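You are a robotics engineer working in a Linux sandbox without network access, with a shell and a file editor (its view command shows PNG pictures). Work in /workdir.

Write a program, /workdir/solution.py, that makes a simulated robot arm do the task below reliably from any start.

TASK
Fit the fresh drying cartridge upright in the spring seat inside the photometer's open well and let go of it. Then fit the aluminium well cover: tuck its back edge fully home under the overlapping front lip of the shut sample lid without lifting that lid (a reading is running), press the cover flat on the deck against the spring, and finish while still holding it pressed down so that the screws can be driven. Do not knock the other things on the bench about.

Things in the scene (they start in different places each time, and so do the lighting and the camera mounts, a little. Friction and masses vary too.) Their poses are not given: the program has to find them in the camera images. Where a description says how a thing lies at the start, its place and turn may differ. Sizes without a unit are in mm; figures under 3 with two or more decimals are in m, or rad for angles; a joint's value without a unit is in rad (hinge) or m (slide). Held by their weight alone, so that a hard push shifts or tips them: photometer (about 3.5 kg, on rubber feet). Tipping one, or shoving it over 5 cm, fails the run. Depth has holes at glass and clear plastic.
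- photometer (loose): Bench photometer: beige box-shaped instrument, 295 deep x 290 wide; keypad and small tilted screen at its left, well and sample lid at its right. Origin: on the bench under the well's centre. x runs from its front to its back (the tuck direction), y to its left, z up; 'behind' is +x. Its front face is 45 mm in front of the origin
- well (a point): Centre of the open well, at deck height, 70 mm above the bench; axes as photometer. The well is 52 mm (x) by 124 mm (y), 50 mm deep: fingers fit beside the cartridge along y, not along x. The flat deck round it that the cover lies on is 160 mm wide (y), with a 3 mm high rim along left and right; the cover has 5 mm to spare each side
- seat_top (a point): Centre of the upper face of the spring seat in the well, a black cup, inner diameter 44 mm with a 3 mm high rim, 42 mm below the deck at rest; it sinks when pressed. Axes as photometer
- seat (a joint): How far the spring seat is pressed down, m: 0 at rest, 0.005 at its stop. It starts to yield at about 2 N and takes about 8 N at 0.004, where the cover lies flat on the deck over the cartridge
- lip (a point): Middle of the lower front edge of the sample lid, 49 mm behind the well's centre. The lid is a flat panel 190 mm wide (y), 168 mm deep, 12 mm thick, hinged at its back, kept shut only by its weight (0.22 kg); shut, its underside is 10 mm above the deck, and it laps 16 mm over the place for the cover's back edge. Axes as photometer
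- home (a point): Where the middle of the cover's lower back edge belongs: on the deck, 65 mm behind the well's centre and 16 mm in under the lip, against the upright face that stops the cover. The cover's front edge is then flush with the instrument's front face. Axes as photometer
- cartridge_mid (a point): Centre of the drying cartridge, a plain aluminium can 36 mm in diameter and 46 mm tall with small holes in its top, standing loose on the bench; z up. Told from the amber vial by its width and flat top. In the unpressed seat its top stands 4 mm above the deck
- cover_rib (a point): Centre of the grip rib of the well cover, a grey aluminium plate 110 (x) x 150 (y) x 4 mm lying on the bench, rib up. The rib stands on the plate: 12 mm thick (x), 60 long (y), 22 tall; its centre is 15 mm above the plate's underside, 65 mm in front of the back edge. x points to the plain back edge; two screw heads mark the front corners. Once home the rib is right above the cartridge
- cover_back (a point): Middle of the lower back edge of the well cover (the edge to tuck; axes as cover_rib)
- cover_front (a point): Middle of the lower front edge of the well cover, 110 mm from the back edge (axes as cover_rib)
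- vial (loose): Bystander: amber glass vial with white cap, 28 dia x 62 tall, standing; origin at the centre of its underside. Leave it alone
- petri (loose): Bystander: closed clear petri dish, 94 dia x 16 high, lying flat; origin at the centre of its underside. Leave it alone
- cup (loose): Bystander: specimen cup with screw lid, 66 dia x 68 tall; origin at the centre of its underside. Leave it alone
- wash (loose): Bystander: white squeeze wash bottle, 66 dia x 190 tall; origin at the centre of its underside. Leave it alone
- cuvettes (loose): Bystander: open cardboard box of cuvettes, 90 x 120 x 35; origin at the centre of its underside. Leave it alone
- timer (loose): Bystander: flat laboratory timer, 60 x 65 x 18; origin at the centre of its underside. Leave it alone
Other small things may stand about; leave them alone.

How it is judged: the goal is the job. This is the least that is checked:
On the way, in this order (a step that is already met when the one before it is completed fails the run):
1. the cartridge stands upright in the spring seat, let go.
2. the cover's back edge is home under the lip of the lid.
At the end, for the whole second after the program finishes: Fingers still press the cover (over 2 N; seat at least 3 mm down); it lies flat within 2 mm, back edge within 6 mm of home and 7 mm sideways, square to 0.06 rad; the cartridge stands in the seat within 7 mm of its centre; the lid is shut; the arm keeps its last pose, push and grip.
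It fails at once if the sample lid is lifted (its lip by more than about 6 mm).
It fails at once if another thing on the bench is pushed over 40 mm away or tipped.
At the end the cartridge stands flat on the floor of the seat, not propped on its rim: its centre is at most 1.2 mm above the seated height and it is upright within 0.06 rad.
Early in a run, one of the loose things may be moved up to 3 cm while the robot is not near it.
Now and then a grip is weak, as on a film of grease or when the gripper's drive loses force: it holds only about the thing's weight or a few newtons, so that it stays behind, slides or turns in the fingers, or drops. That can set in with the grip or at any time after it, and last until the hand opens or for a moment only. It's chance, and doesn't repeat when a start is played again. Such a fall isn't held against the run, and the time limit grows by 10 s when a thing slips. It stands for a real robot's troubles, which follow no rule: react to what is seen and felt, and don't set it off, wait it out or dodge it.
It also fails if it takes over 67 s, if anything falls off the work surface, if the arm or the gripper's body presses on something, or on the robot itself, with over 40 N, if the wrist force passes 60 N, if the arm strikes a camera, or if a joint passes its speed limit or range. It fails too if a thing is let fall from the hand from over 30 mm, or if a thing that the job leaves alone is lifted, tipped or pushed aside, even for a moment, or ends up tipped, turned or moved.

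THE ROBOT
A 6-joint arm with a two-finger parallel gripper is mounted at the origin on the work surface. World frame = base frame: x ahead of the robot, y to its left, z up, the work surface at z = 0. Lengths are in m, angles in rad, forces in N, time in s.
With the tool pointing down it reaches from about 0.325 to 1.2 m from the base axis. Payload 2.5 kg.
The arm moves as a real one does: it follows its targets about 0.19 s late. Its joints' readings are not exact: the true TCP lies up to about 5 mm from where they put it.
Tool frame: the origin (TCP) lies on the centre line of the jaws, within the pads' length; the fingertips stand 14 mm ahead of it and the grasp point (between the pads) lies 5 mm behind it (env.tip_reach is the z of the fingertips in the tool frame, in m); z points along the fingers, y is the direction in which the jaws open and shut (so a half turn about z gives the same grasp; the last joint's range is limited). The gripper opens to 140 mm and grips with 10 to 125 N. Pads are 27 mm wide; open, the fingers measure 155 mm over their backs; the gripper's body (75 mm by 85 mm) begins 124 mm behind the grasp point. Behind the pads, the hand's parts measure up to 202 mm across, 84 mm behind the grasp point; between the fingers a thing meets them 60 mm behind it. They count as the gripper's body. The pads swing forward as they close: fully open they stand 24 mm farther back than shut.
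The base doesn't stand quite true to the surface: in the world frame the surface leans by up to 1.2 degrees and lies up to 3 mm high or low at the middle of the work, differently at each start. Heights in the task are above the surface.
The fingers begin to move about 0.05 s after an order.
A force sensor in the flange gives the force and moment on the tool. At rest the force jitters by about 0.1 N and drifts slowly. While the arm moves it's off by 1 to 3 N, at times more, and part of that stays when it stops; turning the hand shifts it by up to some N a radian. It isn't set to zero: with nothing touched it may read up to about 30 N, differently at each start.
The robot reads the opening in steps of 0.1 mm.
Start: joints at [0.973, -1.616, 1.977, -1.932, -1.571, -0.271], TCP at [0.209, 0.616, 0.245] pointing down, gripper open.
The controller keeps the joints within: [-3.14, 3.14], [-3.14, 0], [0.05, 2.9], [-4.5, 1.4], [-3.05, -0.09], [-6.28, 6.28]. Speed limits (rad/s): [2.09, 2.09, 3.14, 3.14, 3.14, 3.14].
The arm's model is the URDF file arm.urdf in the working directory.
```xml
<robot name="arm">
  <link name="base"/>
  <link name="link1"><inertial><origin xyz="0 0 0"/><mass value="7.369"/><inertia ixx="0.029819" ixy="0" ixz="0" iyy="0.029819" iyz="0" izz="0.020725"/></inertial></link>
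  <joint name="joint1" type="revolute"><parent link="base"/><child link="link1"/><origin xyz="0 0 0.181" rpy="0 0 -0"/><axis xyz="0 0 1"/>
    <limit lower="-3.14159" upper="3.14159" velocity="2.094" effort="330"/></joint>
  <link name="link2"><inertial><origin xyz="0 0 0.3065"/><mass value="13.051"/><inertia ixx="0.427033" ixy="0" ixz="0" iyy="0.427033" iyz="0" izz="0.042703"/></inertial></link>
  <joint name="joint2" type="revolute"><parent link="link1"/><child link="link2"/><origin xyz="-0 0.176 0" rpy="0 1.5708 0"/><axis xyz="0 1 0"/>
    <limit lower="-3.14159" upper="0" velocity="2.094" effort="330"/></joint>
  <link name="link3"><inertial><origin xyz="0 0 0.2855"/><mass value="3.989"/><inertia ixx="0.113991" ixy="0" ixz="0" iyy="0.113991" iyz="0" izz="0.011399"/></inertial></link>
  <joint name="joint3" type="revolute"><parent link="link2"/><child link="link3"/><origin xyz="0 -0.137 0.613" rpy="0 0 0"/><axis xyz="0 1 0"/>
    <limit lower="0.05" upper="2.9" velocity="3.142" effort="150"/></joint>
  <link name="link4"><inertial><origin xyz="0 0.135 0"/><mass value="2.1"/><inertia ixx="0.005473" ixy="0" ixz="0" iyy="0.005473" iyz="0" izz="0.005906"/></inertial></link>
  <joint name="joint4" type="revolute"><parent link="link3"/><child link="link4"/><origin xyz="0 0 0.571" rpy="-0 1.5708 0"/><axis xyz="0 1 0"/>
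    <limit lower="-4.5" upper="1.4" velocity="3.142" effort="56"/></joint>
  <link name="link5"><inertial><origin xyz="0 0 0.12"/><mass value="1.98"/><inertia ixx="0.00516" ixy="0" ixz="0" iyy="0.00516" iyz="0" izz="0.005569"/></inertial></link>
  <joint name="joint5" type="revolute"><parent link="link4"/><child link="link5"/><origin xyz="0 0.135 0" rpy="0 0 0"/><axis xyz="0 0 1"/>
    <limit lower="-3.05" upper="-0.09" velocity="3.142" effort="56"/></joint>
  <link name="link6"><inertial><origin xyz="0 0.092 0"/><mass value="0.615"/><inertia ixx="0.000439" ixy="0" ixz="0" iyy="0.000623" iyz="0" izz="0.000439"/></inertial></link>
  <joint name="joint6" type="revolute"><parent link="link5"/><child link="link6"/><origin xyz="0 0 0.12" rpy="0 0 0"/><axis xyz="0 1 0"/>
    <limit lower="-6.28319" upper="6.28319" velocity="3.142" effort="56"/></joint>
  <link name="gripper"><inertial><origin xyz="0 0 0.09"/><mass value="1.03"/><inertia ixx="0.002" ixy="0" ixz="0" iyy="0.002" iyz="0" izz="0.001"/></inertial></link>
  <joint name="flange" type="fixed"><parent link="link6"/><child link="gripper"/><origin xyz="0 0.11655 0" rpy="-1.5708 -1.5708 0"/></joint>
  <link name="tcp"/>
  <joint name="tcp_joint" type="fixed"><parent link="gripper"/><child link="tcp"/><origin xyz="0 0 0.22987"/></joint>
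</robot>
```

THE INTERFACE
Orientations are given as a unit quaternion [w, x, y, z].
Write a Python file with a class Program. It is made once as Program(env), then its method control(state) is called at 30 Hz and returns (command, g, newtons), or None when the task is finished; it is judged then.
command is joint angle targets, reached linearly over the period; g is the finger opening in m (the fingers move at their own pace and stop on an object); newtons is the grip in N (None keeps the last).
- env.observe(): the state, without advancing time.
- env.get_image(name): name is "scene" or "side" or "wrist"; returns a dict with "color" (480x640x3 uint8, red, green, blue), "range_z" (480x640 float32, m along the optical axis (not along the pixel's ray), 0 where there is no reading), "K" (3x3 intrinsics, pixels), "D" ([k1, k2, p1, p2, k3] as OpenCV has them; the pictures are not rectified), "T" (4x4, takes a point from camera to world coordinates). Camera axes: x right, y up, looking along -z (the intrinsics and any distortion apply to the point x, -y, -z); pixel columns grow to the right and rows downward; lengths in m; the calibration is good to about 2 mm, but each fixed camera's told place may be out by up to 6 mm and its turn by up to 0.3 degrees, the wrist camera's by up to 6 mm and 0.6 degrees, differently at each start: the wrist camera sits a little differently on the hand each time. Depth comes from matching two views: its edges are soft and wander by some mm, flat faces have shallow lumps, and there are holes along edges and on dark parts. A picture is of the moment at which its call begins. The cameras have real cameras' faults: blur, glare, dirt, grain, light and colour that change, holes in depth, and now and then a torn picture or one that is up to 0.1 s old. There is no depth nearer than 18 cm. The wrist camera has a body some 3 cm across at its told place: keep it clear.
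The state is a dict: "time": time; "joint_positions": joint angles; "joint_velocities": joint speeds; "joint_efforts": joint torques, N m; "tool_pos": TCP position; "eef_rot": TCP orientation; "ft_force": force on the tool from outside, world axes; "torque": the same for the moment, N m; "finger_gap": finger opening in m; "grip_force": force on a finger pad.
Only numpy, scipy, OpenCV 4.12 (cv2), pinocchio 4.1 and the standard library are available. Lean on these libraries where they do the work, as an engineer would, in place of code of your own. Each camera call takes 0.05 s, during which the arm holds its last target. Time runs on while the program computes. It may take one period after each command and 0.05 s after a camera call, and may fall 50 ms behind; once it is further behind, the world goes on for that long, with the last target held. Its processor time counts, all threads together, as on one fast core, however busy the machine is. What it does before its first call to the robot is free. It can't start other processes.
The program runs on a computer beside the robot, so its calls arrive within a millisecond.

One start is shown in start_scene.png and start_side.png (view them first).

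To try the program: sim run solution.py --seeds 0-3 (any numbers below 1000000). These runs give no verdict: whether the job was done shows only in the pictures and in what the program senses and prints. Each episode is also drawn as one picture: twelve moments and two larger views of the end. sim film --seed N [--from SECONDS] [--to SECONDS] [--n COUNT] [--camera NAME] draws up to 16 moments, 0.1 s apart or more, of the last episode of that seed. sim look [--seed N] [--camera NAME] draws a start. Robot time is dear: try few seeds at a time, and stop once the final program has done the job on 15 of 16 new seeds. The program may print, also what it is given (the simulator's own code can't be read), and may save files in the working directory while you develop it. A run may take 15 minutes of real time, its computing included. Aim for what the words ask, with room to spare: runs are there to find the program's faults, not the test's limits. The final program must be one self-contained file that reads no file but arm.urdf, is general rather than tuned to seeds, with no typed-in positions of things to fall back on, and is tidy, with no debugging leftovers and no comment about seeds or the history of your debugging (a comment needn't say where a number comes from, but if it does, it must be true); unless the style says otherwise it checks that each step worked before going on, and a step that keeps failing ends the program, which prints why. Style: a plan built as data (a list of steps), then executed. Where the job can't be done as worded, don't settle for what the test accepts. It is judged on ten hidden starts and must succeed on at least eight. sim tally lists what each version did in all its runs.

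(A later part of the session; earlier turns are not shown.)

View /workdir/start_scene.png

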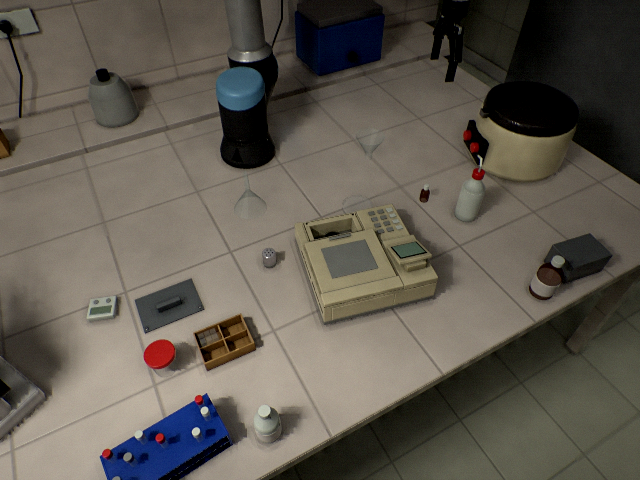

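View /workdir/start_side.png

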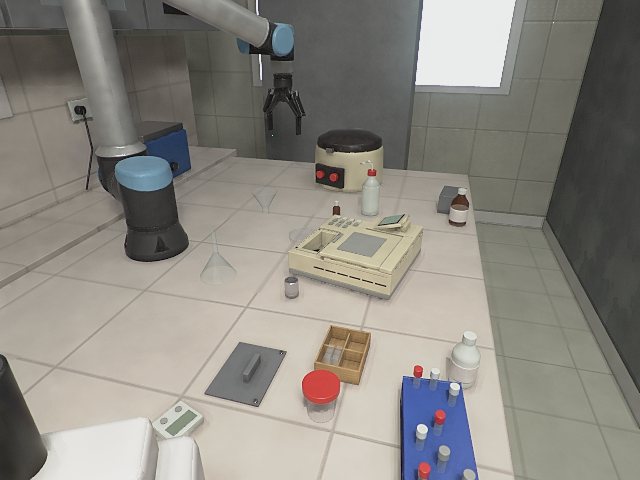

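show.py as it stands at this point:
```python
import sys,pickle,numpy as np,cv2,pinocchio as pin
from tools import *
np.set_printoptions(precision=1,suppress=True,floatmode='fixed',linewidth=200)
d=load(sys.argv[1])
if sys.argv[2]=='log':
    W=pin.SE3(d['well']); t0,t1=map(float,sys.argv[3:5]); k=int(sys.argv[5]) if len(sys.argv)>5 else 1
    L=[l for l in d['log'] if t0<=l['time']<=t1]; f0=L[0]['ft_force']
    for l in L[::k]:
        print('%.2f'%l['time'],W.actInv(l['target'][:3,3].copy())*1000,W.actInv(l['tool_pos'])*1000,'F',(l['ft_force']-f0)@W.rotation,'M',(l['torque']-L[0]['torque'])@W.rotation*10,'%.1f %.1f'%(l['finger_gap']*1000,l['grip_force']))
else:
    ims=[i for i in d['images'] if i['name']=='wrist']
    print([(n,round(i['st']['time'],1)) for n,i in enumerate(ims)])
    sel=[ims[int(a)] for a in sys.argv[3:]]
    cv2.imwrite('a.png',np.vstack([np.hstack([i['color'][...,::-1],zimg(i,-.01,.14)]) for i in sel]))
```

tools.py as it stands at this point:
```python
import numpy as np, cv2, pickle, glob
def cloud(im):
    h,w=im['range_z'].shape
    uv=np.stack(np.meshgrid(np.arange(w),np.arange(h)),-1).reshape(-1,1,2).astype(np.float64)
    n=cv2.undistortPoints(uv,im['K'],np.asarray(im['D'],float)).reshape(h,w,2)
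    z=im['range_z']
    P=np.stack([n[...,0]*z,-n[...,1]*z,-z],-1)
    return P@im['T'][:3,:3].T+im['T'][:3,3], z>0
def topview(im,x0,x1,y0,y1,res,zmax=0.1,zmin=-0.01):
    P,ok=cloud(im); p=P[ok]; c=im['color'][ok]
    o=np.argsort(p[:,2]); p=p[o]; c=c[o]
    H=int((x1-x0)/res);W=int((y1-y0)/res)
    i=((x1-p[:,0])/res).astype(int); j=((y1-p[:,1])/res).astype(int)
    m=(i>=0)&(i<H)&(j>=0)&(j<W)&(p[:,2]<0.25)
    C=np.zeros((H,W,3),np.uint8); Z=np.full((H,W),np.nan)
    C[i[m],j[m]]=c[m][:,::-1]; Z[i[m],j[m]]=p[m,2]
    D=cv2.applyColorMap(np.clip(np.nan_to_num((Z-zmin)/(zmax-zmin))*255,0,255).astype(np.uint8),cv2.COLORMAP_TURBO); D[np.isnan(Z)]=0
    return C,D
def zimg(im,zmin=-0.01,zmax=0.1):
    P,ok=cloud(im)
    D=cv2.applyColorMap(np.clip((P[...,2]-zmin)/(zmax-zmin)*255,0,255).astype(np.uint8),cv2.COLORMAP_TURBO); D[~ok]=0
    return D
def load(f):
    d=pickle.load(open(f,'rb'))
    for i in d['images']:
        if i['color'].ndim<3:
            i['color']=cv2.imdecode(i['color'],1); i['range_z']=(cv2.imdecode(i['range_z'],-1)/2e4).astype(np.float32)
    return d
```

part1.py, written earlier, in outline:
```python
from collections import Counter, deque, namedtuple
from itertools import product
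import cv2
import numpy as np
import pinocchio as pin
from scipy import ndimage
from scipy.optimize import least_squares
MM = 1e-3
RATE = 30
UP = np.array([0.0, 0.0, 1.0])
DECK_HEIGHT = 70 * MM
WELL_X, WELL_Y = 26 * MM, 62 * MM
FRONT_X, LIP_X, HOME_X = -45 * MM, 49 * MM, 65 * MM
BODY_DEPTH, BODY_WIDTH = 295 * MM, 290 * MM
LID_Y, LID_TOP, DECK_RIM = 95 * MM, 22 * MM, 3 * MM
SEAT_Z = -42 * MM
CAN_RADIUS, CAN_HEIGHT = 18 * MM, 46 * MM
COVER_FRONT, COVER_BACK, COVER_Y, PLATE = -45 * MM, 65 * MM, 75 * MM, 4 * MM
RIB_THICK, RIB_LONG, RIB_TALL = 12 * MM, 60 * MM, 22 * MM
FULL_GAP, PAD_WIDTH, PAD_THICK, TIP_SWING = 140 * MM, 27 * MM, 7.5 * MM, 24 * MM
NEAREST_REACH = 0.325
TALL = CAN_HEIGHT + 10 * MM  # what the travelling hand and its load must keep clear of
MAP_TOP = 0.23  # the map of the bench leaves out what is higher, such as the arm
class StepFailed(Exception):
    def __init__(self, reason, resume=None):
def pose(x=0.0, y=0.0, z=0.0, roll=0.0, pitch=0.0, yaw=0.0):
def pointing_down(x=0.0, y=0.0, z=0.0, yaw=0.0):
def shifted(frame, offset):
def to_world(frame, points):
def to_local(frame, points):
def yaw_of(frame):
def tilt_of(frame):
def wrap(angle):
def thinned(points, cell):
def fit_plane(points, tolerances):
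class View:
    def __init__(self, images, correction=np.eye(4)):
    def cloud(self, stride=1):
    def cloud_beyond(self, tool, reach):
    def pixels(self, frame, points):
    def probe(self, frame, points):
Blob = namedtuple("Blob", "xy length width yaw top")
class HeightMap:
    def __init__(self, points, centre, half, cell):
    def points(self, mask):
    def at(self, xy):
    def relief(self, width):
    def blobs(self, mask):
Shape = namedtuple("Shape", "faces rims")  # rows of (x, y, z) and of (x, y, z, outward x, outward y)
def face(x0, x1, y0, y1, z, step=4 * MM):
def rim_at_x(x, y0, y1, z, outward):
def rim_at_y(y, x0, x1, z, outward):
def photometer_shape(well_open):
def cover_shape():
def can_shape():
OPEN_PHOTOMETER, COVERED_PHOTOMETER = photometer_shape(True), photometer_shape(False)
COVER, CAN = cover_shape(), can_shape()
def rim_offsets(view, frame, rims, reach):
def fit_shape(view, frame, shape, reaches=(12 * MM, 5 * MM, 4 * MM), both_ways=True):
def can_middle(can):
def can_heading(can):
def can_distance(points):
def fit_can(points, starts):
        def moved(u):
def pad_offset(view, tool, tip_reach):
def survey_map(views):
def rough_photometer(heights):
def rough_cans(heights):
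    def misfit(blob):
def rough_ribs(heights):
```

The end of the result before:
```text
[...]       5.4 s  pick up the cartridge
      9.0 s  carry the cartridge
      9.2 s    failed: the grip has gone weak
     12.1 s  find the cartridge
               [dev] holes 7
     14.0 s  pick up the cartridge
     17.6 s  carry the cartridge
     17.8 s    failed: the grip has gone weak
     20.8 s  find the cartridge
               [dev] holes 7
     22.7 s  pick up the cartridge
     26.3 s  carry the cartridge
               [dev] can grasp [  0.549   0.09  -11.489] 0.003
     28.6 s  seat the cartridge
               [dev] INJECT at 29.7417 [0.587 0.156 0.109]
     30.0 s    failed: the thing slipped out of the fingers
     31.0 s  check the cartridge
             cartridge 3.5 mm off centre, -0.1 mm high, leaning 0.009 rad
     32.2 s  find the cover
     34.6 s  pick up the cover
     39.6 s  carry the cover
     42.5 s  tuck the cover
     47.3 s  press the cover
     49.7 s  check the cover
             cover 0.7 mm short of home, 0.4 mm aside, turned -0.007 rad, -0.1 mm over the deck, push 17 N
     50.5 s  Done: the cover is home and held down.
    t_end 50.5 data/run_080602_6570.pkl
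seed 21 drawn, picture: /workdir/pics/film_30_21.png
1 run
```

```bash
cd /workdir; f=data/run_080602_6570.pkl; python3 show.py $f log 8.7 12.2 2; echo; python3 show.py $f log 17.3 19 2; echo;  python3 show.py $f log 26 26.9 2; python3 show.py $f log 29.6 30.5 1
```

```bash
cd /workdir; cat > ov2.py <<'E'
import sys
from tools import *
from part1 import *
np.set_printoptions(precision=2,suppress=True)
d=load(sys.argv[1]); ims=[i for i in d['images'] if i['name']=='wrist']; W=pin.SE3(d['well'])
def draw(I,v,f,pts,c):
    o=to_local(v.camera,to_world(f,pts))*[1,-1,-1]; uv=cv2.projectPoints(o,np.zeros(3),np.zeros(3),v.K,v.D)[0][:,0]
    for u in uv: cv2.circle(I,tuple(np.rint((u+.5)*2-.5).astype(int).tolist()),1,c,-1)
out=[]
for t in map(float,sys.argv[2:]):
    k=min(range(3,len(ims),3),key=lambda k:abs(ims[k]['st']['time']-t))
    v=View(ims[k:k+3],d['corr']); w,m=fit_shape(v,W,COVERED_PHOTOMETER,(.007,.004,.004)); I=cv2.resize(v.color[...,::-1],None,fx=2,fy=2,interpolation=cv2.INTER_CUBIC)
    print(k,m,W.actInv(w).translation*1000,np.degrees(pin.rpy.matrixToRpy(W.actInv(w).rotation)))
    r,o=rim_offsets(v,w,COVERED_PHOTOMETER.rims,.004)
    keys=[(a[3],a[4],round(1000*(a[0] if a[3] else a[1]))) for a in r]
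    print('   ',[(tuple(map(int,kk)),keys.count(kk),round(float(np.median(o[[q==kk for q in keys]]))*1000,1)) for kk in sorted(set(keys))])
    draw(I,v,w,COVERED_PHOTOMETER.rims[:,:3],(0,0,255))
    out.append(np.hstack([I[:700,300:1200],cv2.resize(zimg(ims[k],.06,.13),None,fx=2,fy=2,interpolation=0)[:700,300:1200]]))
cv2.imwrite('a.png',np.vstack(out))
E
python3 ov2.py data/run_080552_9483.pkl 28.3 29.5
```

View /workdir/a.png

```text
8.72 [   7.1 -189.0  -37.4] [   7.1 -189.0  -37.2] F [0.0 0.0 0.0] M [0.0 0.0 0.0] 58.0 0.0
8.79 [   7.1 -189.0  -37.4] [   7.1 -189.0  -37.3] F [ 0.0 -0.3  0.1] M [ 0.0 -0.1  0.3] 55.7 0.0
8.86 [   7.1 -189.0  -37.4] [   7.1 -189.0  -37.3] F [ 0.4 -0.2  0.2] M [-0.0 -0.1  0.3] 39.9 0.0
8.93 [   7.1 -189.0  -37.4] [   7.6 -189.0  -37.0] F [0.5 0.4 2.9] M [ 0.8 -0.4  0.0] 33.2 49.5
8.99 [   7.1 -189.0  -37.4] [   7.6 -189.0  -37.0] F [0.0 0.5 5.2] M [ 0.7 -0.4  0.1] 33.2 49.7
9.06 [   7.1 -189.0  -37.0] [   7.6 -189.0  -37.0] F [ 0.3 -0.0  2.5] M [-0.8 -1.2  0.0] 33.2 49.5
9.12 [   7.1 -189.0  -34.3] [   7.5 -189.0  -37.1] F [0.6 0.1 0.5] M [-0.4 -0.5 -0.1] 33.8 37.6
9.19 [   7.1 -189.0  -34.7] [   7.1 -189.0  -37.0] F [ 0.3  0.7 -1.0] M [0.0 0.1 0.0] 35.2 7.4
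9.26 [   7.1 -189.0  -35.9] [   7.0 -189.0  -36.2] F [ 0.1  0.8 -0.1] M [ 0.0  0.0 -0.0] 35.2 6.0
9.32 [   7.1 -189.0  -37.0] [   7.1 -189.0  -35.6] F [0.2 0.2 0.1] M [ 0.1 -0.1  0.1] 35.2 5.9
9.39 [   7.1 -189.0  -37.1] [   7.2 -189.0  -35.6] F [0.1 0.3 1.0] M [0.2 0.5 0.2] 35.2 5.8
9.46 [   7.1 -189.0  -37.1] [   7.2 -189.0  -36.1] F [ 0.2 -0.1  0.8] M [0.2 0.2 0.1] 35.2 5.9
9.53 [   7.1 -189.0  -37.1] [   7.2 -189.0  -36.5] F [0.2 0.3 0.9] M [-0.1 -0.3  0.2] 35.2 5.9
9.59 [   7.1 -189.0  -37.1] [   7.2 -189.0  -36.8] F [0.0 0.1 1.0] M [-0.1 -0.4  0.1] 35.2 6.0
9.66 [   7.1 -189.0  -37.4] [   7.2 -189.0  -36.9] F [0.2 0.0 0.9] M [ 0.0 -0.0  0.1] 35.2 5.9
9.72 [   7.1 -189.0  -38.0] [   7.2 -189.0  -37.0] F [-0.1  0.4  1.0] M [-0.0  0.2  0.1] 35.2 5.9
9.79 [   7.1 -189.0  -38.6] [   7.2 -189.0  -37.2] F [-0.5  0.3  0.7] M [0.2 0.2 0.1] 35.2 5.9
9.86 [   7.1 -188.9  -39.2] [   7.2 -189.0  -37.5] F [-0.3  0.3  0.4] M [0.2 0.4 0.1] 35.2 5.9
9.93 [   7.1 -188.9  -39.8] [   7.2 -189.0  -38.0] F [0.0 0.4 0.8] M [ 0.3  0.3 -0.1] 35.2 5.9
9.99 [   7.1 -188.9  -40.4] [   7.2 -189.0  -38.5] F [0.3 0.6 0.6] M [ 0.1  0.2 -0.1] 35.2 5.9
10.06 [   7.1 -188.9  -41.0] [   7.2 -188.9  -39.1] F [0.1 0.7 0.7] M [0.1 0.4 0.0] 35.2 5.9
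10.12 [   7.1 -188.9  -41.6] [   7.2 -188.9  -39.6] F [-0.0  0.3  1.4] M [0.0 0.4 0.1] 35.2 5.9
10.19 [   7.1 -188.9  -42.2] [   7.2 -188.9  -40.2] F [ 0.4 -0.3  1.0] M [0.4 0.3 0.1] 35.2 5.9
10.26 [   7.1 -188.9  -42.8] [   7.2 -188.9  -40.8] F [-0.1  0.1  1.0] M [0.2 0.4 0.2] 35.2 5.9
10.32 [   7.1 -188.9  -43.4] [   7.2 -188.9  -41.4] F [0.2 0.4 0.6] M [0.3 0.4 0.1] 35.3 5.9
10.39 [   7.1 -188.9  -44.0] [   7.2 -188.9  -42.0] F [-0.1  0.4  0.7] M [0.2 0.4 0.2] 35.3 5.9
10.46 [   7.1 -188.9  -44.6] [   7.1 -188.9  -42.6] F [-0.0  0.2  0.7] M [0.5 0.5 0.0] 35.3 5.9
10.53 [   7.1 -188.8  -45.2] [   7.1 -188.9  -43.2] F [ 0.0 -0.3  0.4] M [0.5 0.6 0.3] 35.3 5.9
10.59 [   7.1 -188.8  -45.2] [   7.2 -188.9  -43.8] F [0.1 0.3 0.8] M [0.4 0.6 0.2] 35.3 5.9
10.66 [   7.1 -188.8  -45.2] [   7.1 -188.9  -44.4] F [0.0 0.2 1.1] M [0.2 0.4 0.3] 35.3 5.9
10.72 [   7.1 -188.8  -45.2] [   7.1 -188.9  -44.7] F [ 0.1 -0.0  1.2] M [0.1 0.6 0.1] 35.3 5.9
10.79 [   7.1 -188.8  -45.2] [   7.1 -188.9  -45.0] F [0.2 0.3 1.3] M [0.2 0.6 0.1] 35.3 5.9
10.86 [   7.1 -188.8  -45.2] [   7.1 -188.8  -45.1] F [0.0 0.2 1.2] M [ 0.4  0.6 -0.1] 35.3 5.9
10.93 [   7.1 -188.8  -45.1] [   7.1 -188.8  -45.1] F [-0.2  0.2  1.3] M [0.2 0.7 0.1] 35.3 5.9
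10.99 [   7.1 -188.8  -45.0] [   7.1 -188.8  -45.2] F [-0.1  0.3  1.2] M [0.3 0.7 0.2] 35.3 5.9
11.06 [   7.1 -188.8  -45.0] [   7.1 -188.8  -45.1] F [0.2 0.1 0.3] M [-0.0 -0.4  0.1] 35.3 5.8
11.12 [   7.1 -188.8  -45.0] [   7.1 -188.8  -45.1] F [0.3 0.1 0.1] M [-0.1 -0.1  0.2] 35.3 5.8
11.19 [   7.1 -188.8  -45.0] [   7.1 -188.8  -45.1] F [0.1 0.2 0.7] M [-0.1  0.2  0.1] 45.2 0.0
11.26 [   7.1 -188.8  -45.0] [   7.1 -188.8  -45.0] F [0.1 0.3 0.8] M [-0.1 -0.0  0.2] 57.6 0.0
11.32 [   7.1 -188.8  -45.0] [   7.1 -188.8  -45.0] F [0.1 0.2 0.8] M [-0.1  0.0  0.0] 58.0 0.0
11.39 [   7.1 -188.8  -45.0] [   7.1 -188.8  -45.0] F [0.4 0.3 0.8] M [-0.1  0.1  0.0] 58.0 0.0
11.46 [   7.1 -188.8  -44.5] [   7.1 -188.8  -45.0] F [0.3 0.2 0.7] M [-0.1 -0.1  0.0] 58.0 0.0
11.53 [   7.2 -188.9  -41.2] [   7.1 -188.8  -45.0] F [0.2 0.5 0.5] M [0.0 0.2 0.1] 58.0 0.0
11.59 [   7.3 -188.9  -34.4] [   7.1 -188.8  -44.7] F [0.0 0.6 0.3] M [-0.1  0.2 -0.0] 58.0 0.0
11.66 [   7.4 -189.0  -24.7] [   7.0 -188.8  -43.1] F [ 0.4  0.3 -1.3] M [ 0.2 -0.1  0.2] 58.0 0.0
11.72 [   7.6 -189.0  -13.7] [   7.0 -188.8  -39.4] F [-0.2  0.3 -1.2] M [ 0.2 -0.1  0.1] 58.0 0.0
11.79 [   7.7 -189.1   -3.4] [   7.1 -188.9  -33.2] F [ 0.5 -0.7  0.1] M [-0.0 -0.1  0.1] 58.0 0.0
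11.86 [   7.9 -189.2    4.4] [   7.4 -189.0  -25.0] F [ 0.4 -0.2 -0.2] M [0.1 0.1 0.3] 58.0 0.0
11.93 [   7.9 -189.2    8.7] [   7.7 -189.1  -15.9] F [-0.1 -0.4 -0.5] M [ 0.1 -0.1  0.3] 58.0 0.0
11.99 [   7.9 -189.2    9.9] [   8.0 -189.1   -7.2] F [0.0 0.6 1.2] M [ 0.0 -0.1  0.1] 58.0 0.0
12.06 [   7.9 -189.2   10.0] [   8.2 -189.2   -0.2] F [0.3 0.7 1.8] M [ 0.1 -0.2  0.2] 58.0 0.0
12.12 [   7.9 -189.2   11.9] [   8.3 -189.2    4.5] F [-0.3 -0.6  1.0] M [ 0.1 -0.2  0.3] 58.0 0.0
12.19 [   7.9 -189.3   18.1] [   8.2 -189.2    7.3] F [-0.2  0.8  0.1] M [ 0.1 -0.1 -0.1] 58.0 0.0

17.32 [   6.7 -189.1  -37.4] [   6.7 -189.1  -37.2] F [0.0 0.0 0.0] M [0.0 0.0 0.0] 58.0 0.0
17.39 [   6.7 -189.1  -37.4] [   6.7 -189.1  -37.3] F [-0.0 -0.2  0.1] M [-0.0 -0.1 -0.0] 55.7 0.0
17.46 [   6.7 -189.1  -37.4] [   6.7 -189.1  -37.3] F [-0.1  0.2 -0.3] M [ 0.1 -0.0  0.1] 39.9 0.0
17.52 [   6.7 -189.1  -37.4] [   7.1 -189.1  -37.0] F [0.4 0.3 2.2] M [-0.3 -0.9 -0.0] 33.1 49.5
17.59 [   6.7 -189.1  -37.4] [   7.1 -189.1  -37.0] F [-0.0  0.3  4.8] M [-0.0 -0.4 -0.0] 33.1 49.7
17.66 [   6.7 -189.1  -36.9] [   7.1 -189.1  -37.0] F [0.2 0.5 4.8] M [-0.0 -0.0  0.0] 33.1 49.7
17.73 [   6.7 -189.1  -34.3] [   7.1 -189.1  -37.0] F [0.8 0.4 2.9] M [-0.5 -2.7 -0.1] 33.1 49.6
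17.79 [   6.7 -189.2  -31.9] [   6.7 -189.1  -37.0] F [-0.2  0.0 -1.3] M [0.0 0.1 0.0] 35.1 9.2
17.86 [   6.7 -189.1  -33.4] [   6.5 -189.1  -35.9] F [-0.3  0.3 -0.7] M [ 0.1 -0.3 -0.0] 35.5 2.3
17.93 [   6.7 -189.1  -35.9] [   6.7 -189.1  -34.3] F [-0.2 -0.2 -0.4] M [0.3 0.0 0.1] 35.5 2.0
17.99 [   6.7 -189.1  -36.9] [   6.8 -189.1  -33.8] F [ 0.2 -0.1 -0.0] M [0.4 0.3 0.1] 35.5 2.0
18.06 [   6.7 -189.1  -37.0] [   6.8 -189.1  -34.5] F [0.5 0.2 0.2] M [ 0.0 -0.3  0.1] 35.5 2.0
18.12 [   6.7 -189.1  -37.0] [   6.7 -189.1  -35.4] F [ 0.3 -0.3  0.1] M [-0.2 -0.7  0.0] 35.5 2.0
18.19 [   6.7 -189.1  -37.0] [   6.7 -189.1  -36.1] F [0.0 0.0 0.1] M [-0.3 -0.6  0.2] 35.5 2.0
18.26 [   6.7 -189.1  -37.0] [   6.7 -189.1  -36.5] F [ 0.1 -0.2  0.3] M [-0.3 -0.4  0.1] 35.5 2.0
18.32 [   6.7 -189.1  -37.0] [   6.7 -189.1  -36.7] F [-0.0 -0.3  0.0] M [-0.1 -0.4  0.1] 35.5 2.0
18.39 [   6.7 -189.1  -37.6] [   6.7 -189.1  -36.8] F [-0.1 -0.4 -0.0] M [-0.2 -0.3  0.1] 35.5 2.0
18.46 [   6.7 -189.0  -38.2] [   6.7 -189.1  -36.9] F [ 0.0 -0.4  0.1] M [-0.0 -0.1  0.2] 35.5 2.0
18.52 [   6.7 -189.0  -38.8] [   6.7 -189.1  -37.2] F [ 0.1 -0.4  0.2] M [ 0.2 -0.0  0.3] 35.5 2.0
18.59 [   6.7 -189.0  -39.4] [   6.7 -189.1  -37.6] F [-0.1 -0.1  0.2] M [ 0.0 -0.0  0.2] 35.5 2.0
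18.66 [   6.7 -189.0  -40.0] [   6.7 -189.1  -38.1] F [0.0 0.5 0.5] M [ 0.0  0.1 -0.0] 35.5 2.0
18.73 [   6.7 -189.0  -40.6] [   6.7 -189.0  -38.6] F [0.2 0.5 0.2] M [-0.2  0.1  0.0] 35.5 2.0
18.79 [   6.7 -189.0  -41.2] [   6.7 -189.0  -39.2] F [ 0.2 -0.1 -0.1] M [ 0.1 -0.1 -0.1] 35.5 2.0
18.86 [   6.7 -189.0  -41.8] [   6.7 -189.0  -39.8] F [0.1 0.1 0.1] M [0.1 0.1 0.0] 35.5 2.0
18.93 [   6.7 -189.0  -42.4] [   6.7 -189.0  -40.4] F [ 0.1 -0.2  0.1] M [ 0.1 -0.0  0.1] 35.5 2.0
18.99 [   6.7 -189.0  -43.0] [   6.7 -189.0  -41.0] F [0.1 0.0 0.4] M [0.1 0.1 0.1] 35.5 2.0

26.02 [   6.2 -189.2  -37.4] [   6.2 -189.2  -37.2] F [0.0 0.0 0.0] M [0.0 0.0 0.0] 58.0 0.0
26.09 [   6.2 -189.2  -37.4] [   6.2 -189.2  -37.3] F [-0.1 -0.1 -0.2] M [ 0.0  0.2 -0.1] 55.7 0.0
26.16 [   6.2 -189.2  -37.4] [   6.2 -189.2  -37.3] F [-0.2  0.1 -0.2] M [-0.1  0.2 -0.1] 39.9 0.0
26.23 [   6.2 -189.2  -37.4] [   6.6 -189.3  -37.0] F [ 0.6 -0.2  2.4] M [-0.2 -0.7 -0.1] 33.1 49.5
26.29 [   6.2 -189.2  -37.4] [   6.6 -189.3  -37.0] F [ 0.0 -0.2  4.6] M [ 0.0 -0.1 -0.1] 33.1 49.7
26.36 [   6.2 -189.2  -36.9] [   6.6 -189.3  -37.0] F [ 0.3 -0.3  4.6] M [ 0.0  0.2 -0.0] 33.1 49.7
26.43 [   6.2 -189.3  -34.3] [   6.6 -189.3  -37.0] F [ 1.0 -0.2  3.3] M [-0.2 -1.8 -0.1] 33.1 49.7
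26.49 [   6.2 -189.4  -28.3] [   6.3 -189.3  -36.9] F [ 0.2 -0.3 -1.3] M [0.1 0.5 0.0] 33.1 49.3
26.56 [   6.2 -189.5  -18.8] [   6.0 -189.2  -35.8] F [ 0.1  0.2 -1.7] M [-0.0  0.5 -0.1] 33.1 49.3
26.62 [   6.1 -189.7   -6.1] [   5.9 -189.3  -32.6] F [ 0.4 -0.3 -2.6] M [-0.0  0.0 -0.2] 33.1 49.3
26.69 [   6.1 -190.0    8.6] [   5.9 -189.4  -26.8] F [-0.1 -0.7 -2.9] M [ 0.1 -0.1 -0.1] 33.1 49.3
26.76 [   6.1 -190.2   24.0] [   5.9 -189.5  -18.1] F [ 0.2 -0.4 -2.7] M [ 0.0  0.2 -0.1] 33.1 49.3
26.82 [   6.0 -190.5   38.8] [   6.1 -189.7   -6.8] F [-0.6  0.0 -2.0] M [0.1 0.2 0.0] 33.1 49.3
26.89 [   6.0 -190.7   51.5] [   6.3 -190.0    6.3] F [-1.1 -0.1 -1.7] M [ 0.1  0.0 -0.0] 33.1 49.3
29.61 [ 1.4  0.0 30.1] [ 1.5  0.0 49.3] F [0.0 0.0 0.0] M [0.0 0.0 0.0] 33.1 49.2
29.64 [ 1.4  0.0 26.8] [ 1.5  0.0 46.7] F [ 0.5 -0.8 -0.8] M [-0.3 -0.3  0.2] 33.1 49.2
29.68 [ 1.4  0.0 23.6] [ 1.5  0.0 43.9] F [ 1.0 -0.6 -1.1] M [-0.3 -0.1  0.1] 33.1 49.2
29.71 [ 1.4  0.0 20.4] [ 1.5  0.0 40.9] F [ 0.4 -0.7 -1.7] M [-0.1 -0.3  0.2] 33.1 49.2
29.74 [ 1.4 -0.0 17.3] [ 1.5  0.0 37.9] F [ 0.5 -0.6 -1.4] M [-0.0 -0.1  0.1] 33.1 49.2
29.77 [ 1.4 -0.0 14.5] [ 1.5  0.0 34.8] F [ 0.3 -0.0 -0.9] M [-0.2 -0.2 -0.0] 33.1 49.2
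29.81 [ 1.4 -0.0 11.8] [ 1.5  0.0 31.6] F [-0.3 -0.1 -0.3] M [ 0.1 -0.1  0.1] 35.5 6.0
29.84 [ 1.3 -0.0  9.3] [ 1.5  0.0 28.5] F [-0.5  0.5 -0.0] M [-0.2 -0.3  0.1] 39.5 0.0
29.88 [ 1.3 -0.0  7.0] [ 1.5  0.0 25.4] F [-1.2  0.5  0.3] M [-0.0 -0.1  0.2] 40.0 0.0
29.91 [ 1.3 -0.0  5.0] [ 1.5  0.0 22.4] F [-0.1  0.3 -0.2] M [-0.0 -0.3  0.1] 37.6 0.0
29.94 [ 1.3 -0.0  3.3] [ 1.5  0.0 19.5] F [0.7 0.2 0.3] M [ 0.3 -0.6  0.1] 30.1 0.0
29.98 [ 1.3 -0.2 16.7] [ 1.5  0.1 16.7] F [-0.2  2.4  4.1] M [4.2 0.9 0.1] 21.8 2.3
30.01 [ 1.3 -0.2 16.7] [ 1.7  0.2 14.3] F [-3.5 15.3 22.9] M [57.5  8.3 -0.1] 13.7 13.6
30.04 [ 1.3 -0.2 16.7] [ 2.7  1.3 13.4] F [-6.8 17.1 41.2] M [64.2 28.0 -0.5] 12.0 20.0
30.07 [ 1.3 -0.2 16.7] [ 2.9  1.2 13.3] F [-4.7  2.1 27.2] M [ 7.4 17.1 -0.5] 19.3 14.4
30.11 [ 1.3 -0.2 16.7] [ 2.7  0.6 13.6] F [-0.7  0.2  7.5] M [1.2 0.9 0.4] 27.7 4.5
30.14 [ 1.3 -0.2 16.7] [ 2.3  0.2 14.0] F [-0.1 -0.0  7.1] M [-2.2 -1.0  0.2] 36.2 4.0
30.18 [ 1.3 -0.2 16.7] [ 2.1  0.0 14.5] F [-0.1  0.6  5.7] M [-3.6 -1.0  0.2] 44.5 3.1
30.21 [ 1.3 -0.2 16.7] [ 1.9 -0.1 15.1] F [-0.0  0.6  3.0] M [-2.2 -0.6  0.1] 52.8 1.7
30.24 [ 1.3 -0.2 16.7] [ 1.8 -0.1 15.5] F [ 0.2  0.5 -0.2] M [-0.1 -0.3 -0.1] 57.5 0.0
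30.27 [ 1.3 -0.2 16.7] [ 1.6 -0.2 15.7] F [ 0.0  0.1 -0.4] M [-0.3 -0.1 -0.0] 58.0 0.0
30.31 [ 1.3 -0.2 16.7] [ 1.4 -0.2 16.0] F [-0.1  0.0 -0.6] M [-0.3 -0.1 -0.0] 58.0 0.0
30.34 [ 1.3 -0.2 16.7] [ 1.4 -0.2 16.2] F [ 0.3 -0.0 -0.7] M [-0.1 -0.2  0.0] 58.0 0.0
30.38 [ 1.3 -0.2 16.7] [ 1.4 -0.2 16.3] F [-0.1 -0.0 -0.5] M [-0.3 -0.3  0.1] 58.0 0.0
30.41 [ 1.3 -0.2 16.8] [ 1.4 -0.2 16.5] F [ 0.1 -0.1 -0.7] M [-0.2 -0.2  0.1] 58.0 0.0
30.44 [ 1.3 -0.2 17.3] [ 1.4 -0.2 16.5] F [-0.0  0.1 -0.6] M [-0.2 -0.4 -0.0] 58.0 0.0
30.48 [ 1.3 -0.2 18.5] [ 1.3 -0.2 16.6] F [-0.2  0.1 -0.5] M [-0.1 -0.2  0.2] 58.0 0.0
```

```text
21 0.6640625 [-2.38  2.65 -0.38] [-0.02 -0.25 -0.13]
    [((-1, 0, -45), 18, -2.7), ((-1, 0, 49), 47, -2.7), ((0, -1, -95), 3, -3.2), ((0, 1, 95), 18, -2.7)]
24 0.4921875 [-0.66  0.56 -0.84] [ 0.24 -0.5  -0.21]
    [((-1, 0, -45), 6, -0.2), ((-1, 0, 49), 40, -0.7), ((0, 1, 95), 18, -0.7)]
```

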